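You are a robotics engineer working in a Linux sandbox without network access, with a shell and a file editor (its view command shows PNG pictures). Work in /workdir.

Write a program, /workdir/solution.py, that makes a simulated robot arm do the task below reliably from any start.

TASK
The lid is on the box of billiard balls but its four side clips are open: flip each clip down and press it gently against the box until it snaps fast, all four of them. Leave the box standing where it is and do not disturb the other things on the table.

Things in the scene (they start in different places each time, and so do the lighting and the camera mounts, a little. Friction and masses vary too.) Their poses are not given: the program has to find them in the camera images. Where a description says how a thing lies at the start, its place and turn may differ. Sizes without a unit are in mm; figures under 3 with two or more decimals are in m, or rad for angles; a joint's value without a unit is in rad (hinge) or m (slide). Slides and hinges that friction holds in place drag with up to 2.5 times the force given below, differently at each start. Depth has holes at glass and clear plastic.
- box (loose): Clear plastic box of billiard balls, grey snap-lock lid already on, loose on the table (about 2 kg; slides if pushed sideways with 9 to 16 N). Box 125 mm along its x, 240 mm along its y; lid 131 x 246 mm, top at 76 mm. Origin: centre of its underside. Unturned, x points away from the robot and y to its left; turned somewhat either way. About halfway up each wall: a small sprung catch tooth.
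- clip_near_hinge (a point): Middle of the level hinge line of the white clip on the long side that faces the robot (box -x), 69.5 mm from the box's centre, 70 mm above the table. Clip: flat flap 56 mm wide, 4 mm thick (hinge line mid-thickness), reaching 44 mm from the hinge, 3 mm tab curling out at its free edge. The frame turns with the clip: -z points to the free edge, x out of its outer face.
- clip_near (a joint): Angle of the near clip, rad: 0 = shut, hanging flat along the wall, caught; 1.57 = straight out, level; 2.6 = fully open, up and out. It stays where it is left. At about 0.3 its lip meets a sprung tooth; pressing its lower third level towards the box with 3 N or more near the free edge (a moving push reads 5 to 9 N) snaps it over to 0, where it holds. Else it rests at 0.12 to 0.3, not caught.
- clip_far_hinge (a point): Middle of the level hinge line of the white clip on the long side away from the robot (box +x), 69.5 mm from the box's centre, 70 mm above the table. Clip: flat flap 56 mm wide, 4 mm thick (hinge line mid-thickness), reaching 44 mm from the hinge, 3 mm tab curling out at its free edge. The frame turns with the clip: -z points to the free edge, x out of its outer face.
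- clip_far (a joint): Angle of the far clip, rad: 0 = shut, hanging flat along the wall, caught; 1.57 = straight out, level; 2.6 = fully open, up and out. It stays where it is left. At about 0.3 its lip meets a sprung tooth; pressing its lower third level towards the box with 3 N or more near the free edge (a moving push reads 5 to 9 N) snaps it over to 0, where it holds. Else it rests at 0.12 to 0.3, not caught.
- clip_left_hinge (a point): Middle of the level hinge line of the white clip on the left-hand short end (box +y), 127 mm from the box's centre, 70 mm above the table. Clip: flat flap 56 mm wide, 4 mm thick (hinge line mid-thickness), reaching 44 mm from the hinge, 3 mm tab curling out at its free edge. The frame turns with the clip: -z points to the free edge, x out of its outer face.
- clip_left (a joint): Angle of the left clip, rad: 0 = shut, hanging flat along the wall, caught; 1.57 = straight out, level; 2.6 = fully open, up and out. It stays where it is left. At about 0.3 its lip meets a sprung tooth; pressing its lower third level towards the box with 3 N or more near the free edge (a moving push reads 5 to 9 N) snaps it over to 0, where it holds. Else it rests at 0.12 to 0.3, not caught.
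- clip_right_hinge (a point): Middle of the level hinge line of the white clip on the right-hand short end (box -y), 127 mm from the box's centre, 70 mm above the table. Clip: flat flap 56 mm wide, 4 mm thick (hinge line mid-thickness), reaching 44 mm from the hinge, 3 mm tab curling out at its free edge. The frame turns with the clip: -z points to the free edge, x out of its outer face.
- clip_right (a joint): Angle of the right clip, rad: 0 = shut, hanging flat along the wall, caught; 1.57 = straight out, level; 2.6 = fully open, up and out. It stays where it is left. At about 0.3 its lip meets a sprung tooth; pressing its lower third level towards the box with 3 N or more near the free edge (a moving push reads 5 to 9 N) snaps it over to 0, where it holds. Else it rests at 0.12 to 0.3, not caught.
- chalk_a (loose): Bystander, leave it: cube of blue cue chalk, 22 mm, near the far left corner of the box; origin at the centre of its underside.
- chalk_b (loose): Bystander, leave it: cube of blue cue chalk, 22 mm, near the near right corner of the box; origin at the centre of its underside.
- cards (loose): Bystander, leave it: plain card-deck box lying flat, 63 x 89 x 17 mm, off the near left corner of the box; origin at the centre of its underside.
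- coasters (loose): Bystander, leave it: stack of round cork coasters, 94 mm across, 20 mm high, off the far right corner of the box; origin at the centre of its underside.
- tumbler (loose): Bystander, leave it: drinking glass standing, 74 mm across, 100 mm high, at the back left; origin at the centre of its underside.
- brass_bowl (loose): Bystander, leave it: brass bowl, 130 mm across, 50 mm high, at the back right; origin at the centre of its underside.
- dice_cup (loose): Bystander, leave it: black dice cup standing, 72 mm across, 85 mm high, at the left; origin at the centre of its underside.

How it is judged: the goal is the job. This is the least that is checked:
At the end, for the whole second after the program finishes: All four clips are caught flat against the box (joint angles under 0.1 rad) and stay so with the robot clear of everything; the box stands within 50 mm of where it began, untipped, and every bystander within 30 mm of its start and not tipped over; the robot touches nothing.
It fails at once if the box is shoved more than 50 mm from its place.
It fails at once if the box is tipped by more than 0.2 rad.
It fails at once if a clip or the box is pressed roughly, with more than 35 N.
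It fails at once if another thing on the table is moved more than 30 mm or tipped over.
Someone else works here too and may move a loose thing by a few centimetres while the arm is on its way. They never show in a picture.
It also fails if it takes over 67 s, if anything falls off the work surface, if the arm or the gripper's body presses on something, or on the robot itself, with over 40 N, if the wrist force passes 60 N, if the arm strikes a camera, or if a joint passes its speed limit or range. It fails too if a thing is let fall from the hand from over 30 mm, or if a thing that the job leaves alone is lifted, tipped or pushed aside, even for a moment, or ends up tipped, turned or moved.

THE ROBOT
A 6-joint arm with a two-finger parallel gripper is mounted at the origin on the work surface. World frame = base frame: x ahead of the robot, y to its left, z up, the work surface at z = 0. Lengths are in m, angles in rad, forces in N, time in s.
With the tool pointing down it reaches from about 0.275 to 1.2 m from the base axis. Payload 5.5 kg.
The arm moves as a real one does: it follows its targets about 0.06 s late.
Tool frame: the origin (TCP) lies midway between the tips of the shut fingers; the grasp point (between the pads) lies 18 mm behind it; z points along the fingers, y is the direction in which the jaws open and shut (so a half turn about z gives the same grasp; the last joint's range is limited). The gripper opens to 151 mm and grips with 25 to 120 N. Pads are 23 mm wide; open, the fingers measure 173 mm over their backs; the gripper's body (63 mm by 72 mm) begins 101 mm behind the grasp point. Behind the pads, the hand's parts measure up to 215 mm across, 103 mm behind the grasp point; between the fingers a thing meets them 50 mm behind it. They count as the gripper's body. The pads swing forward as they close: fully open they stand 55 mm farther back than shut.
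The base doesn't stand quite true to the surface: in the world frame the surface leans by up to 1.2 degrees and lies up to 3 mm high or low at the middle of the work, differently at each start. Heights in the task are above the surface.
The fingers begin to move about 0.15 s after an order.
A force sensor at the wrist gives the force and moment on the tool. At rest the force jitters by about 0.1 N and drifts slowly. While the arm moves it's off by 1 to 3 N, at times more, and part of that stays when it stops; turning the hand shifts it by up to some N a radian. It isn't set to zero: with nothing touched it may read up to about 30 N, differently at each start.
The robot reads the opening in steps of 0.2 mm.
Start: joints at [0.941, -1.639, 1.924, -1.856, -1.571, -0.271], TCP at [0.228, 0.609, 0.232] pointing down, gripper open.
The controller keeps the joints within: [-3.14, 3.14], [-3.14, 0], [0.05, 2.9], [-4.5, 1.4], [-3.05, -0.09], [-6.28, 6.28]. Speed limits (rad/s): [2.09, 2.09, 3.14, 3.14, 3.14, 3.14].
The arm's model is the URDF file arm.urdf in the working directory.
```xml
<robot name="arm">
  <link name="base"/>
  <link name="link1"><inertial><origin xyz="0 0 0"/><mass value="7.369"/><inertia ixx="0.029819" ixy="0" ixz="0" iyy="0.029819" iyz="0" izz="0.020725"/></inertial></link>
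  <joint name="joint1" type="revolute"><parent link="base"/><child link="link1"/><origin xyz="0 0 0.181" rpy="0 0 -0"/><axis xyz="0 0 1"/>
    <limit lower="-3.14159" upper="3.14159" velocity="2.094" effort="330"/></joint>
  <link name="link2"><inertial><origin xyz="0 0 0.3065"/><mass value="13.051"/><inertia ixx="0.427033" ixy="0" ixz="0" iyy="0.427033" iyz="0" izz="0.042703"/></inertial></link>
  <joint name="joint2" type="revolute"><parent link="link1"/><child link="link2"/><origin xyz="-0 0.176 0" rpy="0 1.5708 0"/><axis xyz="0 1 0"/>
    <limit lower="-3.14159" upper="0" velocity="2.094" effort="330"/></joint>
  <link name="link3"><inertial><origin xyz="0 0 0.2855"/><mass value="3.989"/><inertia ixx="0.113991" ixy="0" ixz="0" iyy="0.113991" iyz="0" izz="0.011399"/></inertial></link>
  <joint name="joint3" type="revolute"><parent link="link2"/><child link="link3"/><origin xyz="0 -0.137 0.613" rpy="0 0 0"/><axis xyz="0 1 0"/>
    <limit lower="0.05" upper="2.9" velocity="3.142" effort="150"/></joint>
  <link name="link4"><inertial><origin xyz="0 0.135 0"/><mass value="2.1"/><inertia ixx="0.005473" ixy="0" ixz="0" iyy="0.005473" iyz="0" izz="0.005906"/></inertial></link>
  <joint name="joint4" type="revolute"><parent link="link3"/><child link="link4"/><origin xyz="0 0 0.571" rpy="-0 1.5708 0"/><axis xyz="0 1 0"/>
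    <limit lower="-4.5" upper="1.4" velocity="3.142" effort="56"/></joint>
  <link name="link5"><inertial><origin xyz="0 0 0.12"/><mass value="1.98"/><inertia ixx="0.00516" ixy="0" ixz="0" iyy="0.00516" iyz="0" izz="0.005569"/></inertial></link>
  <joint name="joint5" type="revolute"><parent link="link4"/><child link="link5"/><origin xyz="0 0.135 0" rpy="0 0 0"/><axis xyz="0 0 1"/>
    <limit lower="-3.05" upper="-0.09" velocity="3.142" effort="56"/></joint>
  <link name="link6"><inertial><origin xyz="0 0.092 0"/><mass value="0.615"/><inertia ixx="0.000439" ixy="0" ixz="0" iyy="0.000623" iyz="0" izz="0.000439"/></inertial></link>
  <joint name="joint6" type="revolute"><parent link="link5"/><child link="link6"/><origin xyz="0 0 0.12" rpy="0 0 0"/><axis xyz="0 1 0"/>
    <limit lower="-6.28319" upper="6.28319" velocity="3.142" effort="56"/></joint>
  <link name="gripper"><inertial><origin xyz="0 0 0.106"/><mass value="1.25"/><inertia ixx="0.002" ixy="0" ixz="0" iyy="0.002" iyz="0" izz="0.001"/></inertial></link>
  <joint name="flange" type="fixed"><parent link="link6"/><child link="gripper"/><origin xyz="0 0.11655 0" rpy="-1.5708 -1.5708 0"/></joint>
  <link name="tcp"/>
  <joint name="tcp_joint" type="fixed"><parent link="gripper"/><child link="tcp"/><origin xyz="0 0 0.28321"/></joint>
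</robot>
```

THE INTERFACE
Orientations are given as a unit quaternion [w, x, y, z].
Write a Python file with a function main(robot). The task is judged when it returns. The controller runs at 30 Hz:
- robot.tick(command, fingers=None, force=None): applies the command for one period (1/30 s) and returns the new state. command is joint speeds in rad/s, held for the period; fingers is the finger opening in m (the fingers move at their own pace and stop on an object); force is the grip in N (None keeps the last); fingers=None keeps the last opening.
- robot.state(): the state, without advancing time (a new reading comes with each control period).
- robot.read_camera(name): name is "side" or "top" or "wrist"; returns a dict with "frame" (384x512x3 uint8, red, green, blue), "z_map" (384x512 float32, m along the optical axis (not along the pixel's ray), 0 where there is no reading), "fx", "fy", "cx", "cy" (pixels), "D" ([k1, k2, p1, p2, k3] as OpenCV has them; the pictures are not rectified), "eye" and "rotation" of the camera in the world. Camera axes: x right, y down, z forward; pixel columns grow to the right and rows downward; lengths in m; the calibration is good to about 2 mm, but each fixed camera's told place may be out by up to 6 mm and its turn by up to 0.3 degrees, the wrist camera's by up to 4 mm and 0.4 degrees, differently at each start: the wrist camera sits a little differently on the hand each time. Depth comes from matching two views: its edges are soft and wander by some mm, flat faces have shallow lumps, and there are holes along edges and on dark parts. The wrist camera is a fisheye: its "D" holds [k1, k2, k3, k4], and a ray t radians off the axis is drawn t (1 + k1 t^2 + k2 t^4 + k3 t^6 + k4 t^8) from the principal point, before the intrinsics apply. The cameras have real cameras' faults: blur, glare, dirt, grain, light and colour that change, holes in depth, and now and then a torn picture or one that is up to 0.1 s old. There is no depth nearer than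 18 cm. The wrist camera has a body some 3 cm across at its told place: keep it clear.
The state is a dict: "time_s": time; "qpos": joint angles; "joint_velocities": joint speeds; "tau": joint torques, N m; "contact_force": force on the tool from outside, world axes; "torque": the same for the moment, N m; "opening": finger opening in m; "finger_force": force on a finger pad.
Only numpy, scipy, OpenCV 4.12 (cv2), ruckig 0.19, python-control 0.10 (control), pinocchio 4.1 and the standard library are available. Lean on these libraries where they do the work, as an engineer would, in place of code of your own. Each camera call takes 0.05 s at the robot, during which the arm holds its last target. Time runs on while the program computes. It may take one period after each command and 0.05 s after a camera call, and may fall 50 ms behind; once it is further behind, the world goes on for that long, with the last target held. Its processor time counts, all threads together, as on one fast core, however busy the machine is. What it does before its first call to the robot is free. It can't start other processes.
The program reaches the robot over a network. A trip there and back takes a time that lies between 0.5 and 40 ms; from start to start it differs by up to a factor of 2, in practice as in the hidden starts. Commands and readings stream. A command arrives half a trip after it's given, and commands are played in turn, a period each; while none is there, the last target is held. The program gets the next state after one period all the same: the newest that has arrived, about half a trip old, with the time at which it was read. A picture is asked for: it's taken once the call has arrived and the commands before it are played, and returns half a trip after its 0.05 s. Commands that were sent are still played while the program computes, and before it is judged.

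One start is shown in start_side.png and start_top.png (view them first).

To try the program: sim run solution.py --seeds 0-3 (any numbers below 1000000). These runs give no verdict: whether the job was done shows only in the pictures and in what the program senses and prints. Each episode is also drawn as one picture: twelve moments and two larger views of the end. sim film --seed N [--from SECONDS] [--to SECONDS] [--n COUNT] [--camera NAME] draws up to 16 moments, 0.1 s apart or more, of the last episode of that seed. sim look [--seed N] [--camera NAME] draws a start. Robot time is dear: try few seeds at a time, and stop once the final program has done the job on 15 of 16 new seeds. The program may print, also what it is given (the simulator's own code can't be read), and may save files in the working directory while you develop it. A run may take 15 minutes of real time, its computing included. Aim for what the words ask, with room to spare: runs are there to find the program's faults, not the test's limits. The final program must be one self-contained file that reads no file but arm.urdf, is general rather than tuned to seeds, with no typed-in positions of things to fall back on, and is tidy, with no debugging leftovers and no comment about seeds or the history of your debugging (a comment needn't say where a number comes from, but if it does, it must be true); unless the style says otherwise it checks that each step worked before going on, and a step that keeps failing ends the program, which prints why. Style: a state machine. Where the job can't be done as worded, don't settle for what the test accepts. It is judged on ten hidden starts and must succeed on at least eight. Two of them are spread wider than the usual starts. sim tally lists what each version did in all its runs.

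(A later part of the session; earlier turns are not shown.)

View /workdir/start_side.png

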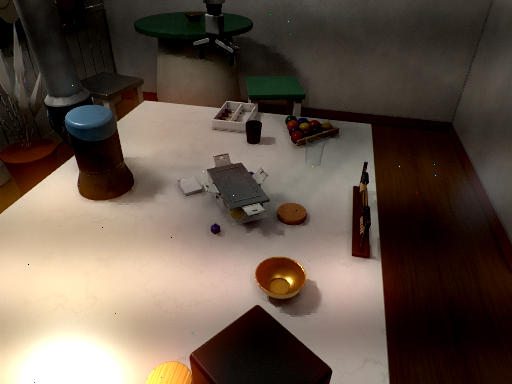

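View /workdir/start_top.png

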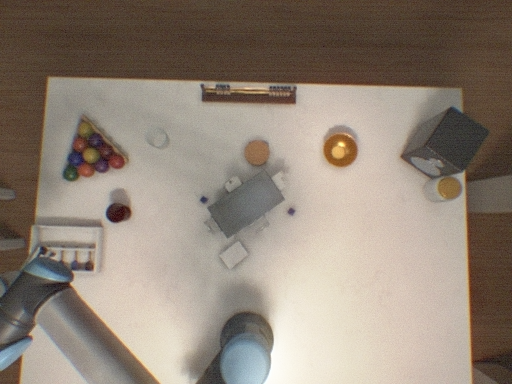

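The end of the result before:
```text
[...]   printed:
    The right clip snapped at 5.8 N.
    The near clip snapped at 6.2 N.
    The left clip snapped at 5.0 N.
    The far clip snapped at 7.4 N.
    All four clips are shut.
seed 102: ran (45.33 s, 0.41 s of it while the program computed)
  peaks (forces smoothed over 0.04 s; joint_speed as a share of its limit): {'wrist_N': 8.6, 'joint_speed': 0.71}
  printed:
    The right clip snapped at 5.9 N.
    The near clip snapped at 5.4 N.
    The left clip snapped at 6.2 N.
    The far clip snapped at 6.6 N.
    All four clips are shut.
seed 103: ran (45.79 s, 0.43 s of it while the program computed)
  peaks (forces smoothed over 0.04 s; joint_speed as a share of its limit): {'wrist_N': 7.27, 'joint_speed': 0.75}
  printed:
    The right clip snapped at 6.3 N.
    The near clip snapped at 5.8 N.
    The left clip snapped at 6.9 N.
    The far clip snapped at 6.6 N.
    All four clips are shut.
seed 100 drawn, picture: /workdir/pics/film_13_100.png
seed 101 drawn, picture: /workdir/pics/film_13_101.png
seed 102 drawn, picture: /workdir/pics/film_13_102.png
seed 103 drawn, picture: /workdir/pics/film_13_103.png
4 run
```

```bash
cd /workdir; sim run solution.py --seeds 104-109; sim run solution.py --seeds 110-115
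```

```text
seed 104: ran (46.7 s, 0.45 s of it while the program computed)
  peaks (forces smoothed over 0.04 s; joint_speed as a share of its limit): {'wrist_N': 7.48, 'joint_speed': 0.74}
  printed:
    The right clip snapped at 7.0 N.
    The near clip snapped at 6.1 N.
    The left clip snapped at 5.9 N.
    The far clip snapped at 6.9 N.
    All four clips are shut.
seed 105: ran (46.17 s, 0.42 s of it while the program computed)
  peaks (forces smoothed over 0.04 s; joint_speed as a share of its limit): {'wrist_N': 8.16, 'joint_speed': 0.74}
  printed:
    The right clip snapped at 5.8 N.
    The near clip snapped at 5.8 N.
    The left clip snapped at 6.3 N.
    The far clip snapped at 6.5 N.
    All four clips are shut.
seed 106: ran (46.58 s, 0.41 s of it while the program computed)
  peaks (forces smoothed over 0.04 s; joint_speed as a share of its limit): {'wrist_N': 7.34, 'joint_speed': 0.74}
  printed:
    The right clip snapped at 6.1 N.
    The near clip snapped at 6.2 N.
    The left clip snapped at 6.6 N.
    The far clip snapped at 6.6 N.
    All four clips are shut.
seed 107: ran (45.78 s, 0.47 s of it while the program computed)
  peaks (forces smoothed over 0.04 s; joint_speed as a share of its limit): {'wrist_N': 7.32, 'joint_speed': 0.75}
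  printed:
    The right clip snapped at 5.9 N.
    The near clip snapped at 5.1 N.
    The left clip snapped at 6.8 N.
    The far clip snapped at 7.8 N.
    All four clips are shut.
seed 108: ran (46.46 s, 0.49 s of it while the program computed)
  peaks (forces smoothed over 0.04 s; joint_speed as a share of its limit): {'wrist_N': 7.2, 'joint_speed': 0.75}
  printed:
    The right clip snapped at 6.4 N.
    The near clip snapped at 5.9 N.
    The left clip snapped at 6.3 N.
    The far clip snapped at 7.1 N.
    All four clips are shut.
seed 109: ran (45.96 s, 0.41 s of it while the program computed)
  peaks (forces smoothed over 0.04 s; joint_speed as a share of its limit): {'wrist_N': 7.77, 'joint_speed': 0.72}
  printed:
    The right clip snapped at 6.1 N.
    The near clip snapped at 5.9 N.
    The left clip snapped at 7.1 N.
    The far clip snapped at 7.1 N.
    All four clips are shut.
seed 104 drawn, picture: /workdir/pics/film_19_104.png
seed 105 drawn, picture: /workdir/pics/film_19_105.png
seed 106 drawn, picture: /workdir/pics/film_19_106.png
seed 107 drawn, picture: /workdir/pics/film_19_107.png
seed 108 drawn, picture: /workdir/pics/film_19_108.png
seed 109 drawn, picture: /workdir/pics/film_19_109.png
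6 run
seed 110: ran (46.68 s, 0.47 s of it while the program computed)
  peaks (forces smoothed over 0.04 s; joint_speed as a share of its limit): {'wrist_N': 7.23, 'joint_speed': 0.75}
  printed:
    The right clip snapped at 7.3 N.
    The near clip snapped at 6.2 N.
    The left clip snapped at 5.6 N.
    The far clip snapped at 7.6 N.
    All four clips are shut.
seed 111: ran (46.23 s, 0.43 s of it while the program computed)
  peaks (forces smoothed over 0.04 s; joint_speed as a share of its limit): {'wrist_N': 7.51, 'joint_speed': 0.72}
  printed:
    The right clip snapped at 6.4 N.
    The near clip snapped at 5.7 N.
    The left clip snapped at 5.5 N.
    The far clip snapped at 7.2 N.
    All four clips are shut.
seed 112: ran (46.28 s, 0.48 s of it while the program computed)
  peaks (forces smoothed over 0.04 s; joint_speed as a share of its limit): {'wrist_N': 7.84, 'joint_speed': 0.74}
  printed:
    The right clip snapped at 6.8 N.
    The near clip snapped at 5.9 N.
    The left clip snapped at 5.5 N.
    The far clip snapped at 7.2 N.
    All four clips are shut.
seed 113: ran (45.54 s, 0.45 s of it while the program computed)
  peaks (forces smoothed over 0.04 s; joint_speed as a share of its limit): {'wrist_N': 7.3, 'joint_speed': 0.75}
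  printed:
    The right clip snapped at 6.5 N.
    The near clip snapped at 5.4 N.
    The left clip snapped at 6.1 N.
    The far clip snapped at 6.8 N.
    All four clips are shut.
seed 114: ran (45.73 s, 0.43 s of it while the program computed)
  peaks (forces smoothed over 0.04 s; joint_speed as a share of its limit): {'wrist_N': 7.78, 'joint_speed': 0.73}
  printed:
    The right clip snapped at 6.1 N.
    The near clip snapped at 5.5 N.
    The left clip snapped at 6.4 N.
    The far clip snapped at 6.8 N.
    All four clips are shut.
seed 115: ran (45.43 s, 0.44 s of it while the program computed)
  peaks (forces smoothed over 0.04 s; joint_speed as a share of its limit): {'wrist_N': 7.23, 'joint_speed': 0.75}
  printed:
    The right clip snapped at 5.7 N.
    The near clip snapped at 6.0 N.
    The left clip snapped at 7.2 N.
    The far clip snapped at 6.2 N.
    All four clips are shut.
seed 110 drawn, picture: /workdir/pics/film_25_110.png
seed 111 drawn, picture: /workdir/pics/film_25_111.png
seed 112 drawn, picture: /workdir/pics/film_25_112.png
seed 113 drawn, picture: /workdir/pics/film_25_113.png
seed 114 drawn, picture: /workdir/pics/film_25_114.png
seed 115 drawn, picture: /workdir/pics/film_25_115.png
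6 run
```

```bash
cd /workdir; python - <<'E'
import cv2,glob,numpy as np
T=[];W=[]
for s in range(100,116):
    im=cv2.imread(glob.glob(f'pics/film_*_{s}.png')[0])
    a=im[0:225,0:300];b=im[450:675,900:1200]
    ga,gb=[cv2.cvtColor(x,cv2.COLOR_BGR2GRAY) for x in(a,b)]
    t=cv2.resize(np.dstack([gb,gb,ga])[50:200,70:240],None,fx=2.8,fy=2.8,interpolation=cv2.INTER_CUBIC); cv2.putText(t,str(s),(5,20),0,.7,(0,255,255),2);T.append(t)
    w=cv2.resize(im[675+120:675+260,210:380],None,fx=2.8,fy=2.8,interpolation=cv2.INTER_CUBIC); cv2.putText(w,str(s),(5,20),0,.7,(0,255,255),2);W.append(w)
for n,L in(('a',T),('b',W)): cv2.imwrite(f'/tmp/{n}.png',np.vstack([np.hstack(L[i:i+4]) for i in range(0,16,4)]))
E
sim tally; sed -n '/^class Job/,$p' solution.py
```

View /tmp/a.png

View /tmp/b.png

```text
version 1, dev/probe.py: 2 runs, on seeds 0-1; peak wrist force 1 N, highest fall 0 mm, largest shift of a thing to be left alone 0 mm
version 2, dev/rec.py: 1 runs, on seeds 0; peak wrist force 23 N, highest fall 0 mm, largest shift of a thing to be left alone 3 mm
version 3, dev/rec.py: 2 runs, on seeds 0-1; peak wrist force 9 N, highest fall 0 mm, largest shift of a thing to be left alone 0 mm
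version 4, dev/rec.py: 2 runs, on seeds 0-1; peak wrist force 9 N, highest fall 0 mm, largest shift of a thing to be left alone 0 mm
version 5, dev/fault_in.py: 1 runs, on seeds 2; peak wrist force 13 N, highest fall 0 mm, largest shift of a thing to be left alone 0 mm
version 6, dev/fault_out.py: 1 runs, on seeds 4; peak wrist force 13 N, highest fall 0 mm, largest shift of a thing to be left alone 0 mm
version 7, solution.py as it stands: 16 runs, on seeds 100-115; peak wrist force 9 N, highest fall 0 mm, largest shift of a thing to be left alone 0 mm
class Job:
    """The state machine: each state is a method that returns the next state, or None at the end."""

    def __init__(self, robot):
        self.arm = Arm(robot)
        self.top, self.wrist = Camera(robot, "top"), Camera(robot, "wrist")
        self.todo = list(CLIPS)
        self.setbacks = Counter()
        self.table = self.box = self.last = None
        self.gauged = False
        self.face_errors = []   # how far outside its expected place each snapped clip was felt

    def run(self):
        state = self.survey
        while state:
            state = state()

    # -- helpers

    @property
    def clip(self):
        return self.todo[0]

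    @property
    def face_error(self):
        """The hand faces every clip alike, so the wrist camera's error carries over between them."""
        return np.median(self.face_errors) if self.face_errors else 0.0

    def pose(self, out, up, clip=None):
        """The hand's pose that puts the fingertips' box-side edge at a place by the clip."""
        clip = clip or self.clip
        angle, hinge = CLIPS[clip]
        reach = hinge + self.face_error + out + PAD_WIDTH / 2 * np.cos(LEAN)
        xy = self.box.centre + reach * self.box.outward(clip)
        z = self.table.z(xy) + up - PAD_WIDTH / 2 * np.sin(LEAN)
        return np.r_[xy, z, self.box.yaw + angle + np.pi, LEAN]

    def press_pose(self, out):
        return self.pose(out, FLIP[-1, 1] - PRESS_SLOPE * (FLIP[-1, 0] - max(out, -0.004)))

    def measured_out(self):
        return (self.arm.position - self.pose(0, 0)[:3])[:2] @ self.box.outward(self.clip)

    def push_in(self):
        """Push slowly towards the wall. A snap is felt as a rise in force, a fall, and then the wall.

        Returns the peak force, the travel from the peak to the wall (None without a snap), and how
        far out from the hinge the push ended."""
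        self.arm.tare()
        outward = self.box.outward(self.clip)
        recent = deque([0.0] * 2, maxlen=2)
        out, speed, peak = FLIP[-1, 0], 0.010, 0.0
        met_at = peak_at = trough = None
        while True:
            out -= speed * DT
            self.arm.step(self.press_pose(out))
            recent.append(self.arm.force[:2] @ outward)
            push, at = np.mean(recent), self.measured_out()
            if out < -0.012 or np.linalg.norm(self.arm.force) > PRESS_LIMIT:
                return max(peak, push), None, at
            if trough is not None:
                trough = min(trough, push)
                if push > trough + TOUCH:
                    return peak, peak_at - at, at
                continue
            if push > peak:
                peak, peak_at = push, at
            if peak < SNAP:
                continue
            met_at = at if met_at is None else met_at
            if push < 0.5 * peak:
                trough = push
            elif met_at - at > 0.010:       # the box is sliding
                return peak, None, at
            speed = 0.007 if trough is None and push < 8 else 0.004

    def view(self):
        """A wrist picture that shows the lid, as (points, table, box), or None."""
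        for _ in range(TRIES):
            points, eye = self.wrist.cloud()
            table = fit_table(points)
            box = table and find_lid(points, eye, table, self.box.centre, 0.24)
            if box:
                box.yaw += np.pi * np.round((self.box.yaw - box.yaw) / np.pi)
                return points, table, box
        return None

    def setback(self, step, why):
        print(f"{self.arm.state['time_s']:.1f} s, {step}: {why}")
        self.setbacks[step] += 1
        if self.setbacks[step] >= TRIES:
            raise Failure(f"{step} failed {TRIES} times, the last time because {why}")

    def rise(self):
        pose = self.arm.pose.copy()
        pose[2] = max(pose[2], self.table.z(pose[:2]) + LOOK[1])
        self.arm.move(pose)

    def retry(self, step, why):
        self.rise()
        self.setback(f"{step} ({self.clip} clip)", why)
        return self.look

    # -- states

    def survey(self):
        """Find the table and the box with the top camera."""
        points, eye = self.top.cloud()
        self.table = fit_table(points)
        if self.table:
            surface = points[np.abs(self.table.height(points)) < 0.01, :2]
            low, high = np.percentile(surface, [1, 99], axis=0)
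            self.box = find_lid(points, eye, self.table, (low + high) / 2, (high - low).max() / 2)
        if self.box:
            return self.look
        self.setback("survey", "the top camera shows no lid")
        self.arm.wait(0.5)
        return self.survey

    def look(self):
        """Hover over the next clip and find the box from there."""
        if self.arm.state["time_s"] > LAST_START:
            raise Failure("time is running out")
        self.arm.move(self.pose(*LOOK))
        self.arm.wait(0.27)
        views = [self.view(), self.view()]
        if not all(views):
            self.arm.move(self.pose(*OVERVIEW))
            self.arm.wait(0.27)
            views = [self.view(), self.view()]
        if not all(views):
            return self.retry("look", "the wrist camera shows no lid")
        first, second = views[0][2], views[1][2]
        if first.distance(second) > 0.006:
            self.box = second
            return self.retry("look", "two pictures disagree")
        before = self.box
        self.box = Box((first.centre + second.centre) / 2, (first.yaw + second.yaw) / 2)
        if self.box.distance(before) > 0.03:
            print(f"The box is {1000 * self.box.distance(before):.0f} mm from where it was seen.")
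            return self.look
        if self.gauged:
            return self.enter
        self.table.offset += views[1][1].z(self.box.centre) - self.table.z(self.box.centre)
        return self.gauge

    def gauge(self):
        """Touch the lid once, which gives heights better than the cameras do."""
        drop = PAD_WIDTH * np.sin(LEAN)     # the fingertips' outer edge is the lower one
        above = self.pose(GAUGE_OUT, LID_TOP + drop + 0.011)
        self.arm.move(self.pose(GAUGE_OUT, LOOK[1]))
        if not self.arm.move_gently(above):
            return self.retry("gauge", "the way down to the lid is blocked")
        self.arm.tare()
        descent = (above - [0, 0, depth, 0, 0] for depth in np.arange(0, 0.022, 0.007 * DT))
        if self.arm.follow(descent, TOUCH):
            return self.retry("gauge", "the lid was not felt")
        error = self.table.height(self.arm.position) - drop / 2 - LID_TOP
        if error > 0.008:
            return self.retry("gauge", "something was felt above the lid")
        self.table.offset += error
        self.gauged = True
        self.arm.move(self.pose(GAUGE_OUT, FLIP[0, 1]))
        return self.enter

    def enter(self):
        """Put the fingertips behind the open clip and make sure that the box is still there."""
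        if self.arm.pose[2] > self.pose(*FLIP[0])[2] + 0.01:
            self.arm.move(self.pose(FLIP[0, 0], LOOK[1] - 0.005))
        if not self.arm.move_gently(self.pose(*FLIP[0])):
            return self.retry("enter", "the way behind the clip is blocked")
        self.arm.tare()
        view = self.view()
        if view and view[2].distance(self.box) > 0.01:
            self.box = view[2]
            return self.retry("enter", "the box has moved")
        return self.flip

    def flip(self):
        """Fold the clip down to just short of its tooth."""
        length = np.r_[0, np.cumsum(np.linalg.norm(np.diff(FLIP, axis=0), axis=1))]
        curve = CubicSpline(length, FLIP, bc_type="natural")
        stations = profile([0], [length[-1]], [[0.075], [0.3], [3]])
        if not self.arm.follow((self.pose(*curve(s[0])) for s in stations), BLOCKED):
            return self.retry("flip", "the fingertips met too much resistance")
        return self.press

    def press(self):
        """Push the clip home. One that does not snap is tried again after the others."""
        peak, snap_travel, face = self.push_in()
        self.arm.move(self.press_pose(face + 0.008))
        self.arm.move(self.pose(*LOOK))
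        error = face - CLIP_FACE
        in_place = abs(error) < (0.004 if self.face_errors else 0.010)
        if snap_travel is not None and snap_travel > 0.004 and in_place:
            print(f"The {self.clip} clip snapped at {peak:.1f} N.")
            self.face_errors.append(self.face_error + error)
        elif self.face_errors and peak > SNAP and in_place:
            print(f"The {self.clip} clip is flat against the wall.")
        else:
            self.setback(f"press ({self.clip} clip)", "no snap was felt")
            self.todo.append(self.clip)
        self.last = self.todo.pop(0)
        return self.look if self.todo else self.inspect

    def inspect(self):
        """Stand clear and see that no clip sticks out."""
        self.arm.move(self.pose(*OVERVIEW, self.last))
        self.arm.wait(0.27)
        view = self.view()
        if not view:
            self.setback("inspect", "the wrist camera shows no lid")
            return self.inspect
        self.box = view[2]
        self.todo = [clip for clip in CLIPS if sticks_out(*view, clip)]
        if self.todo:
            self.setback("inspect", f"still open: {', '.join(self.todo)}")
            return self.look
        print("All four clips are shut.")
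        return None


def main(robot):
    job = Job(robot)
    try:
        job.run()
    except Failure as failure:
        print(f"Stopped: {failure}. Clips not done: {', '.join(job.todo) or 'none'}.")
```

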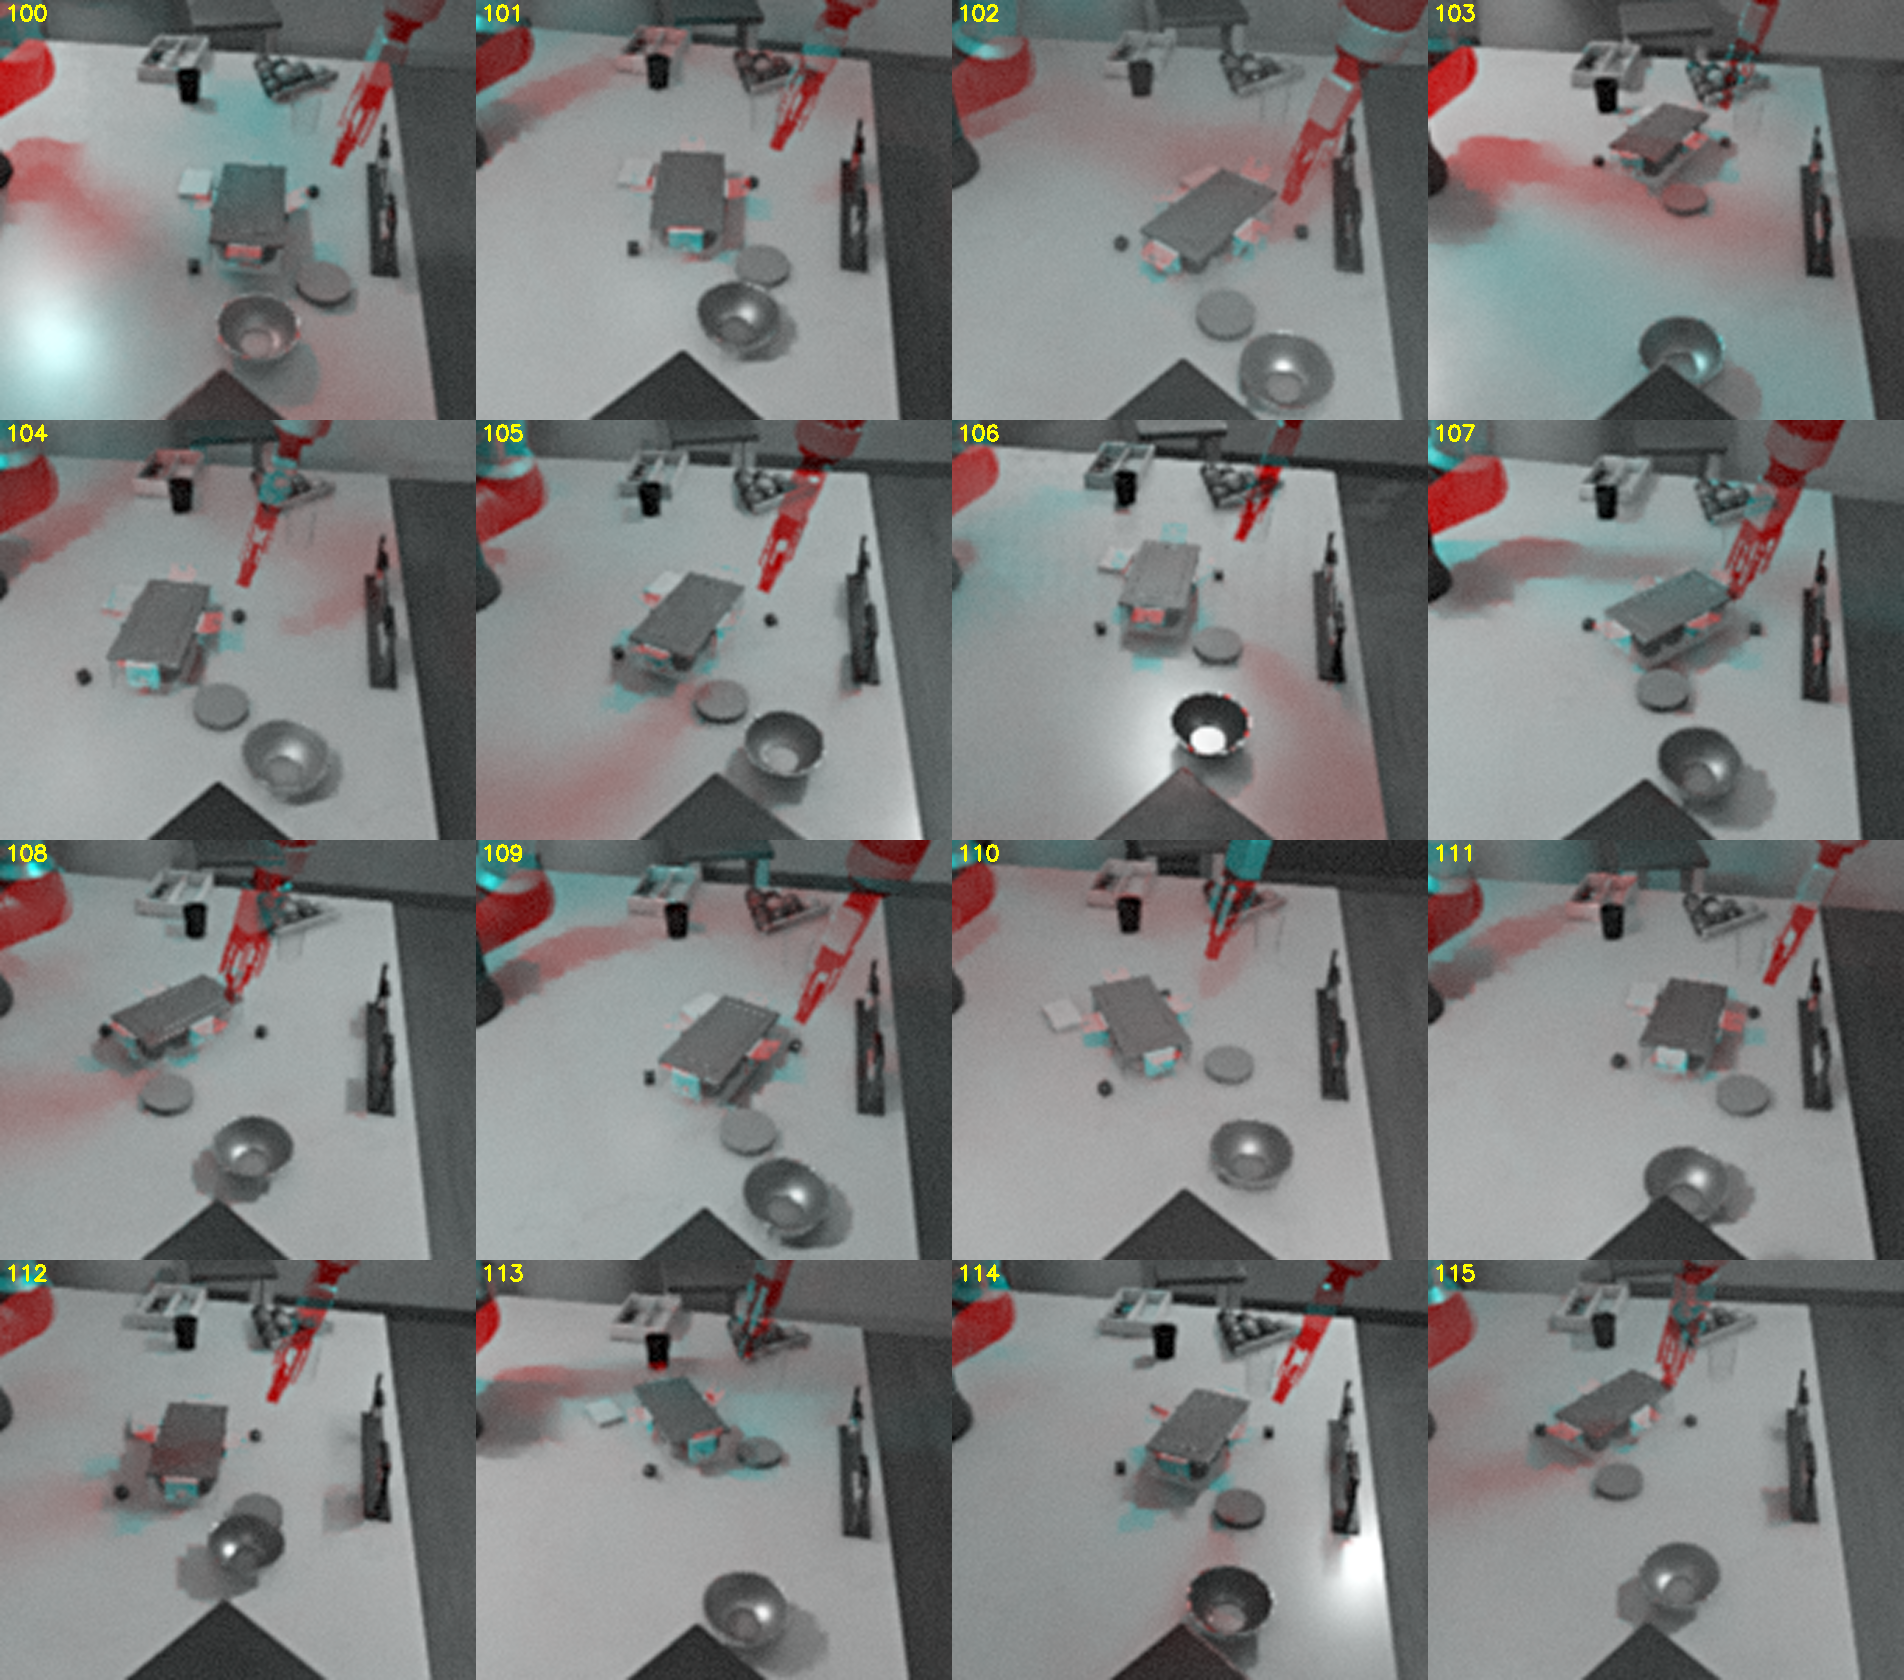

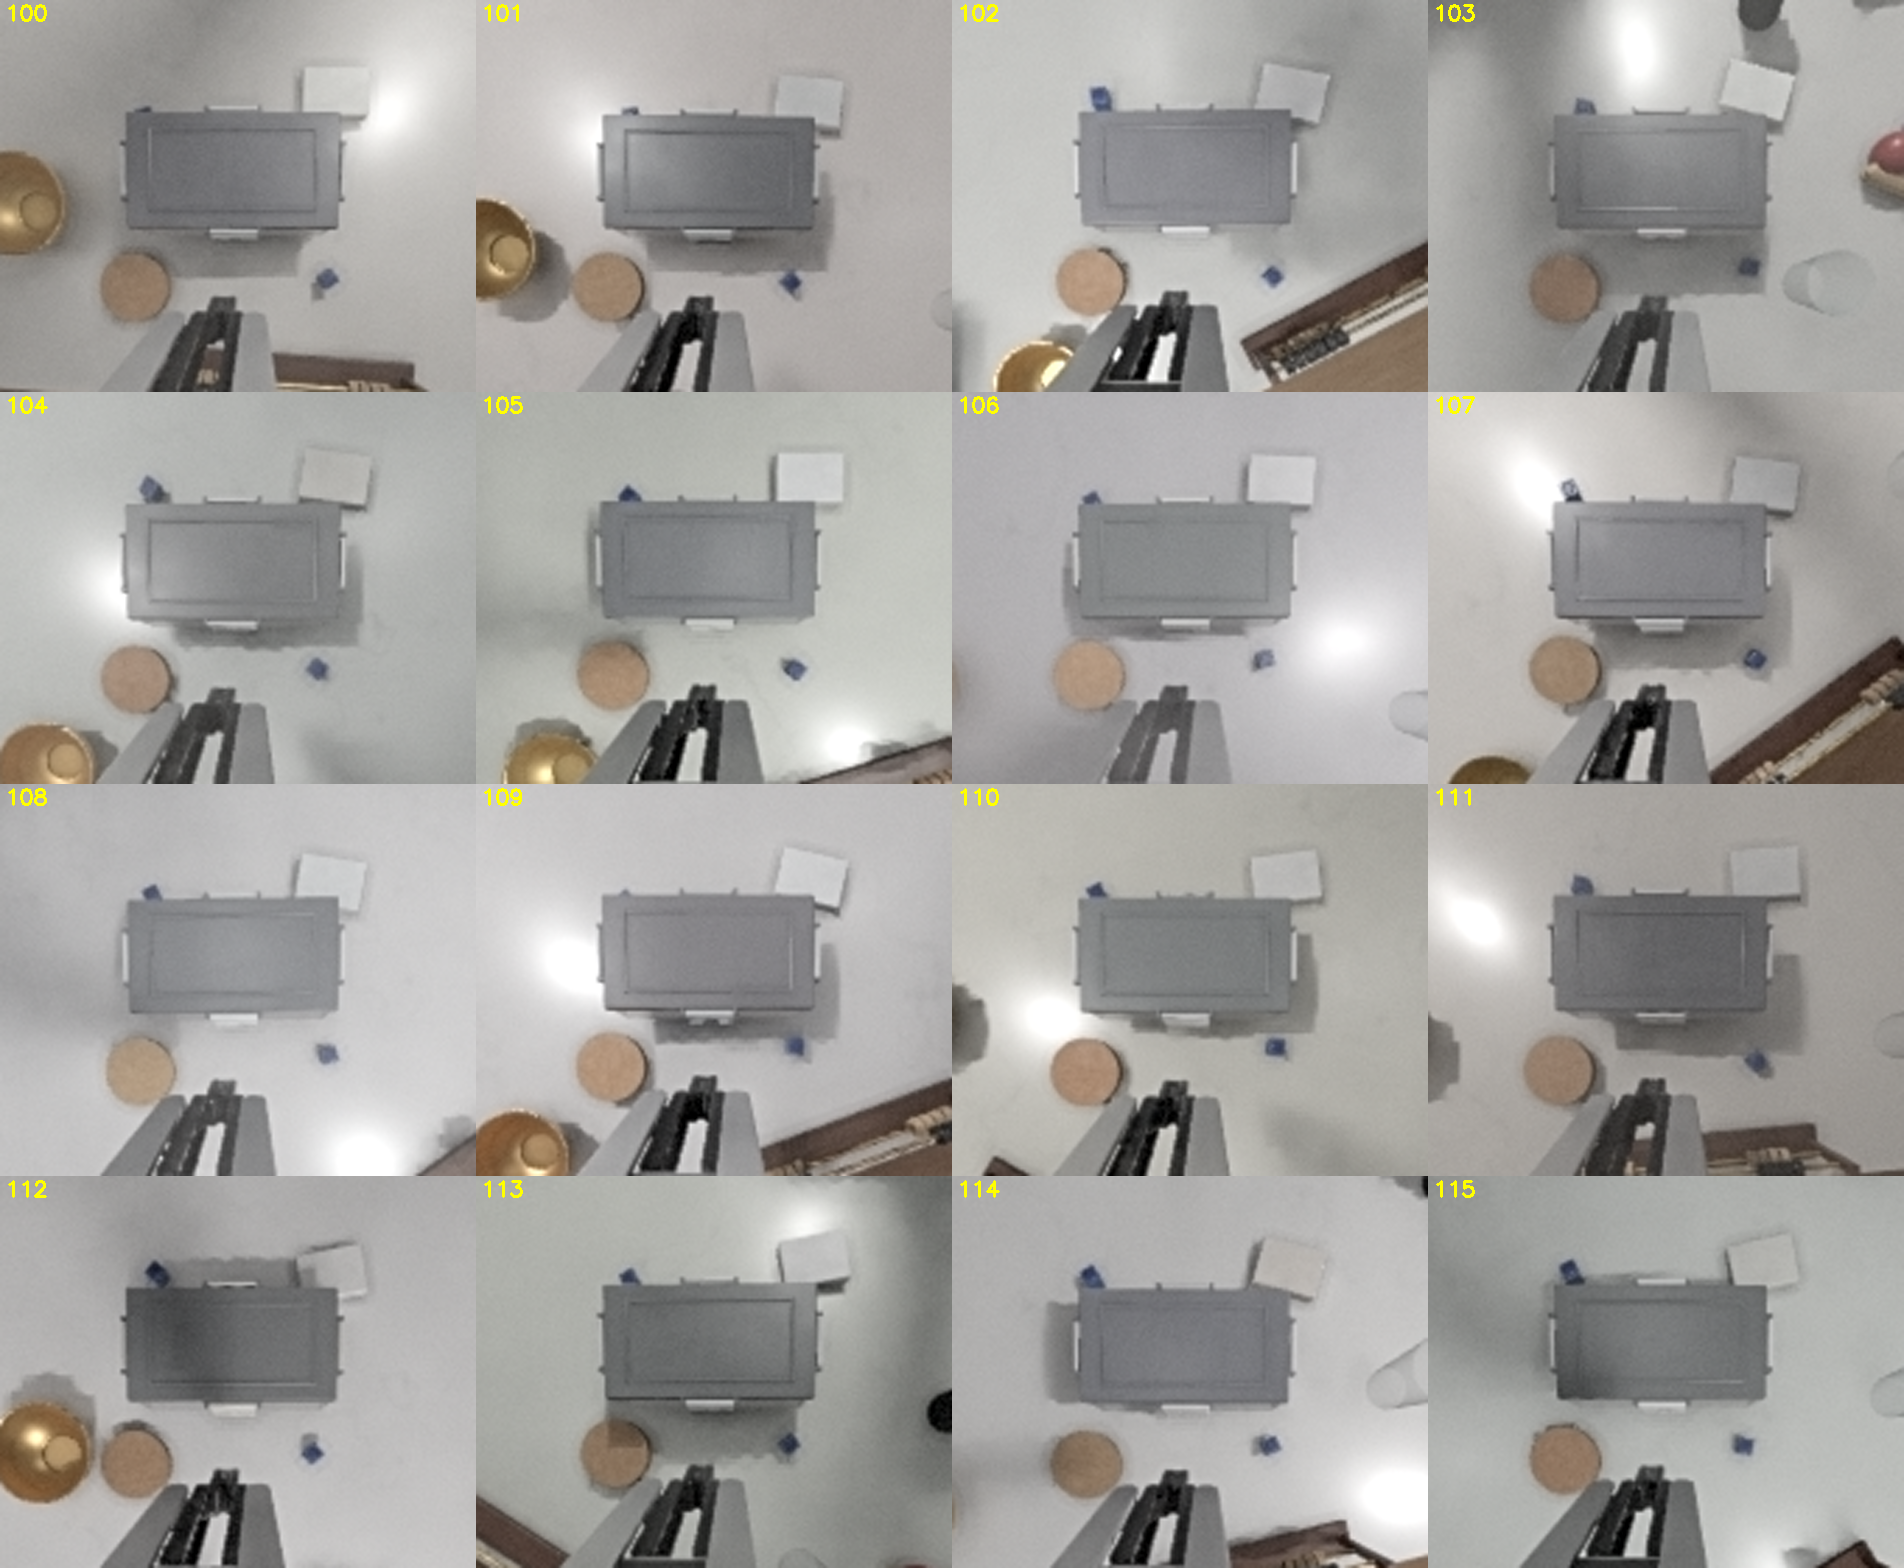

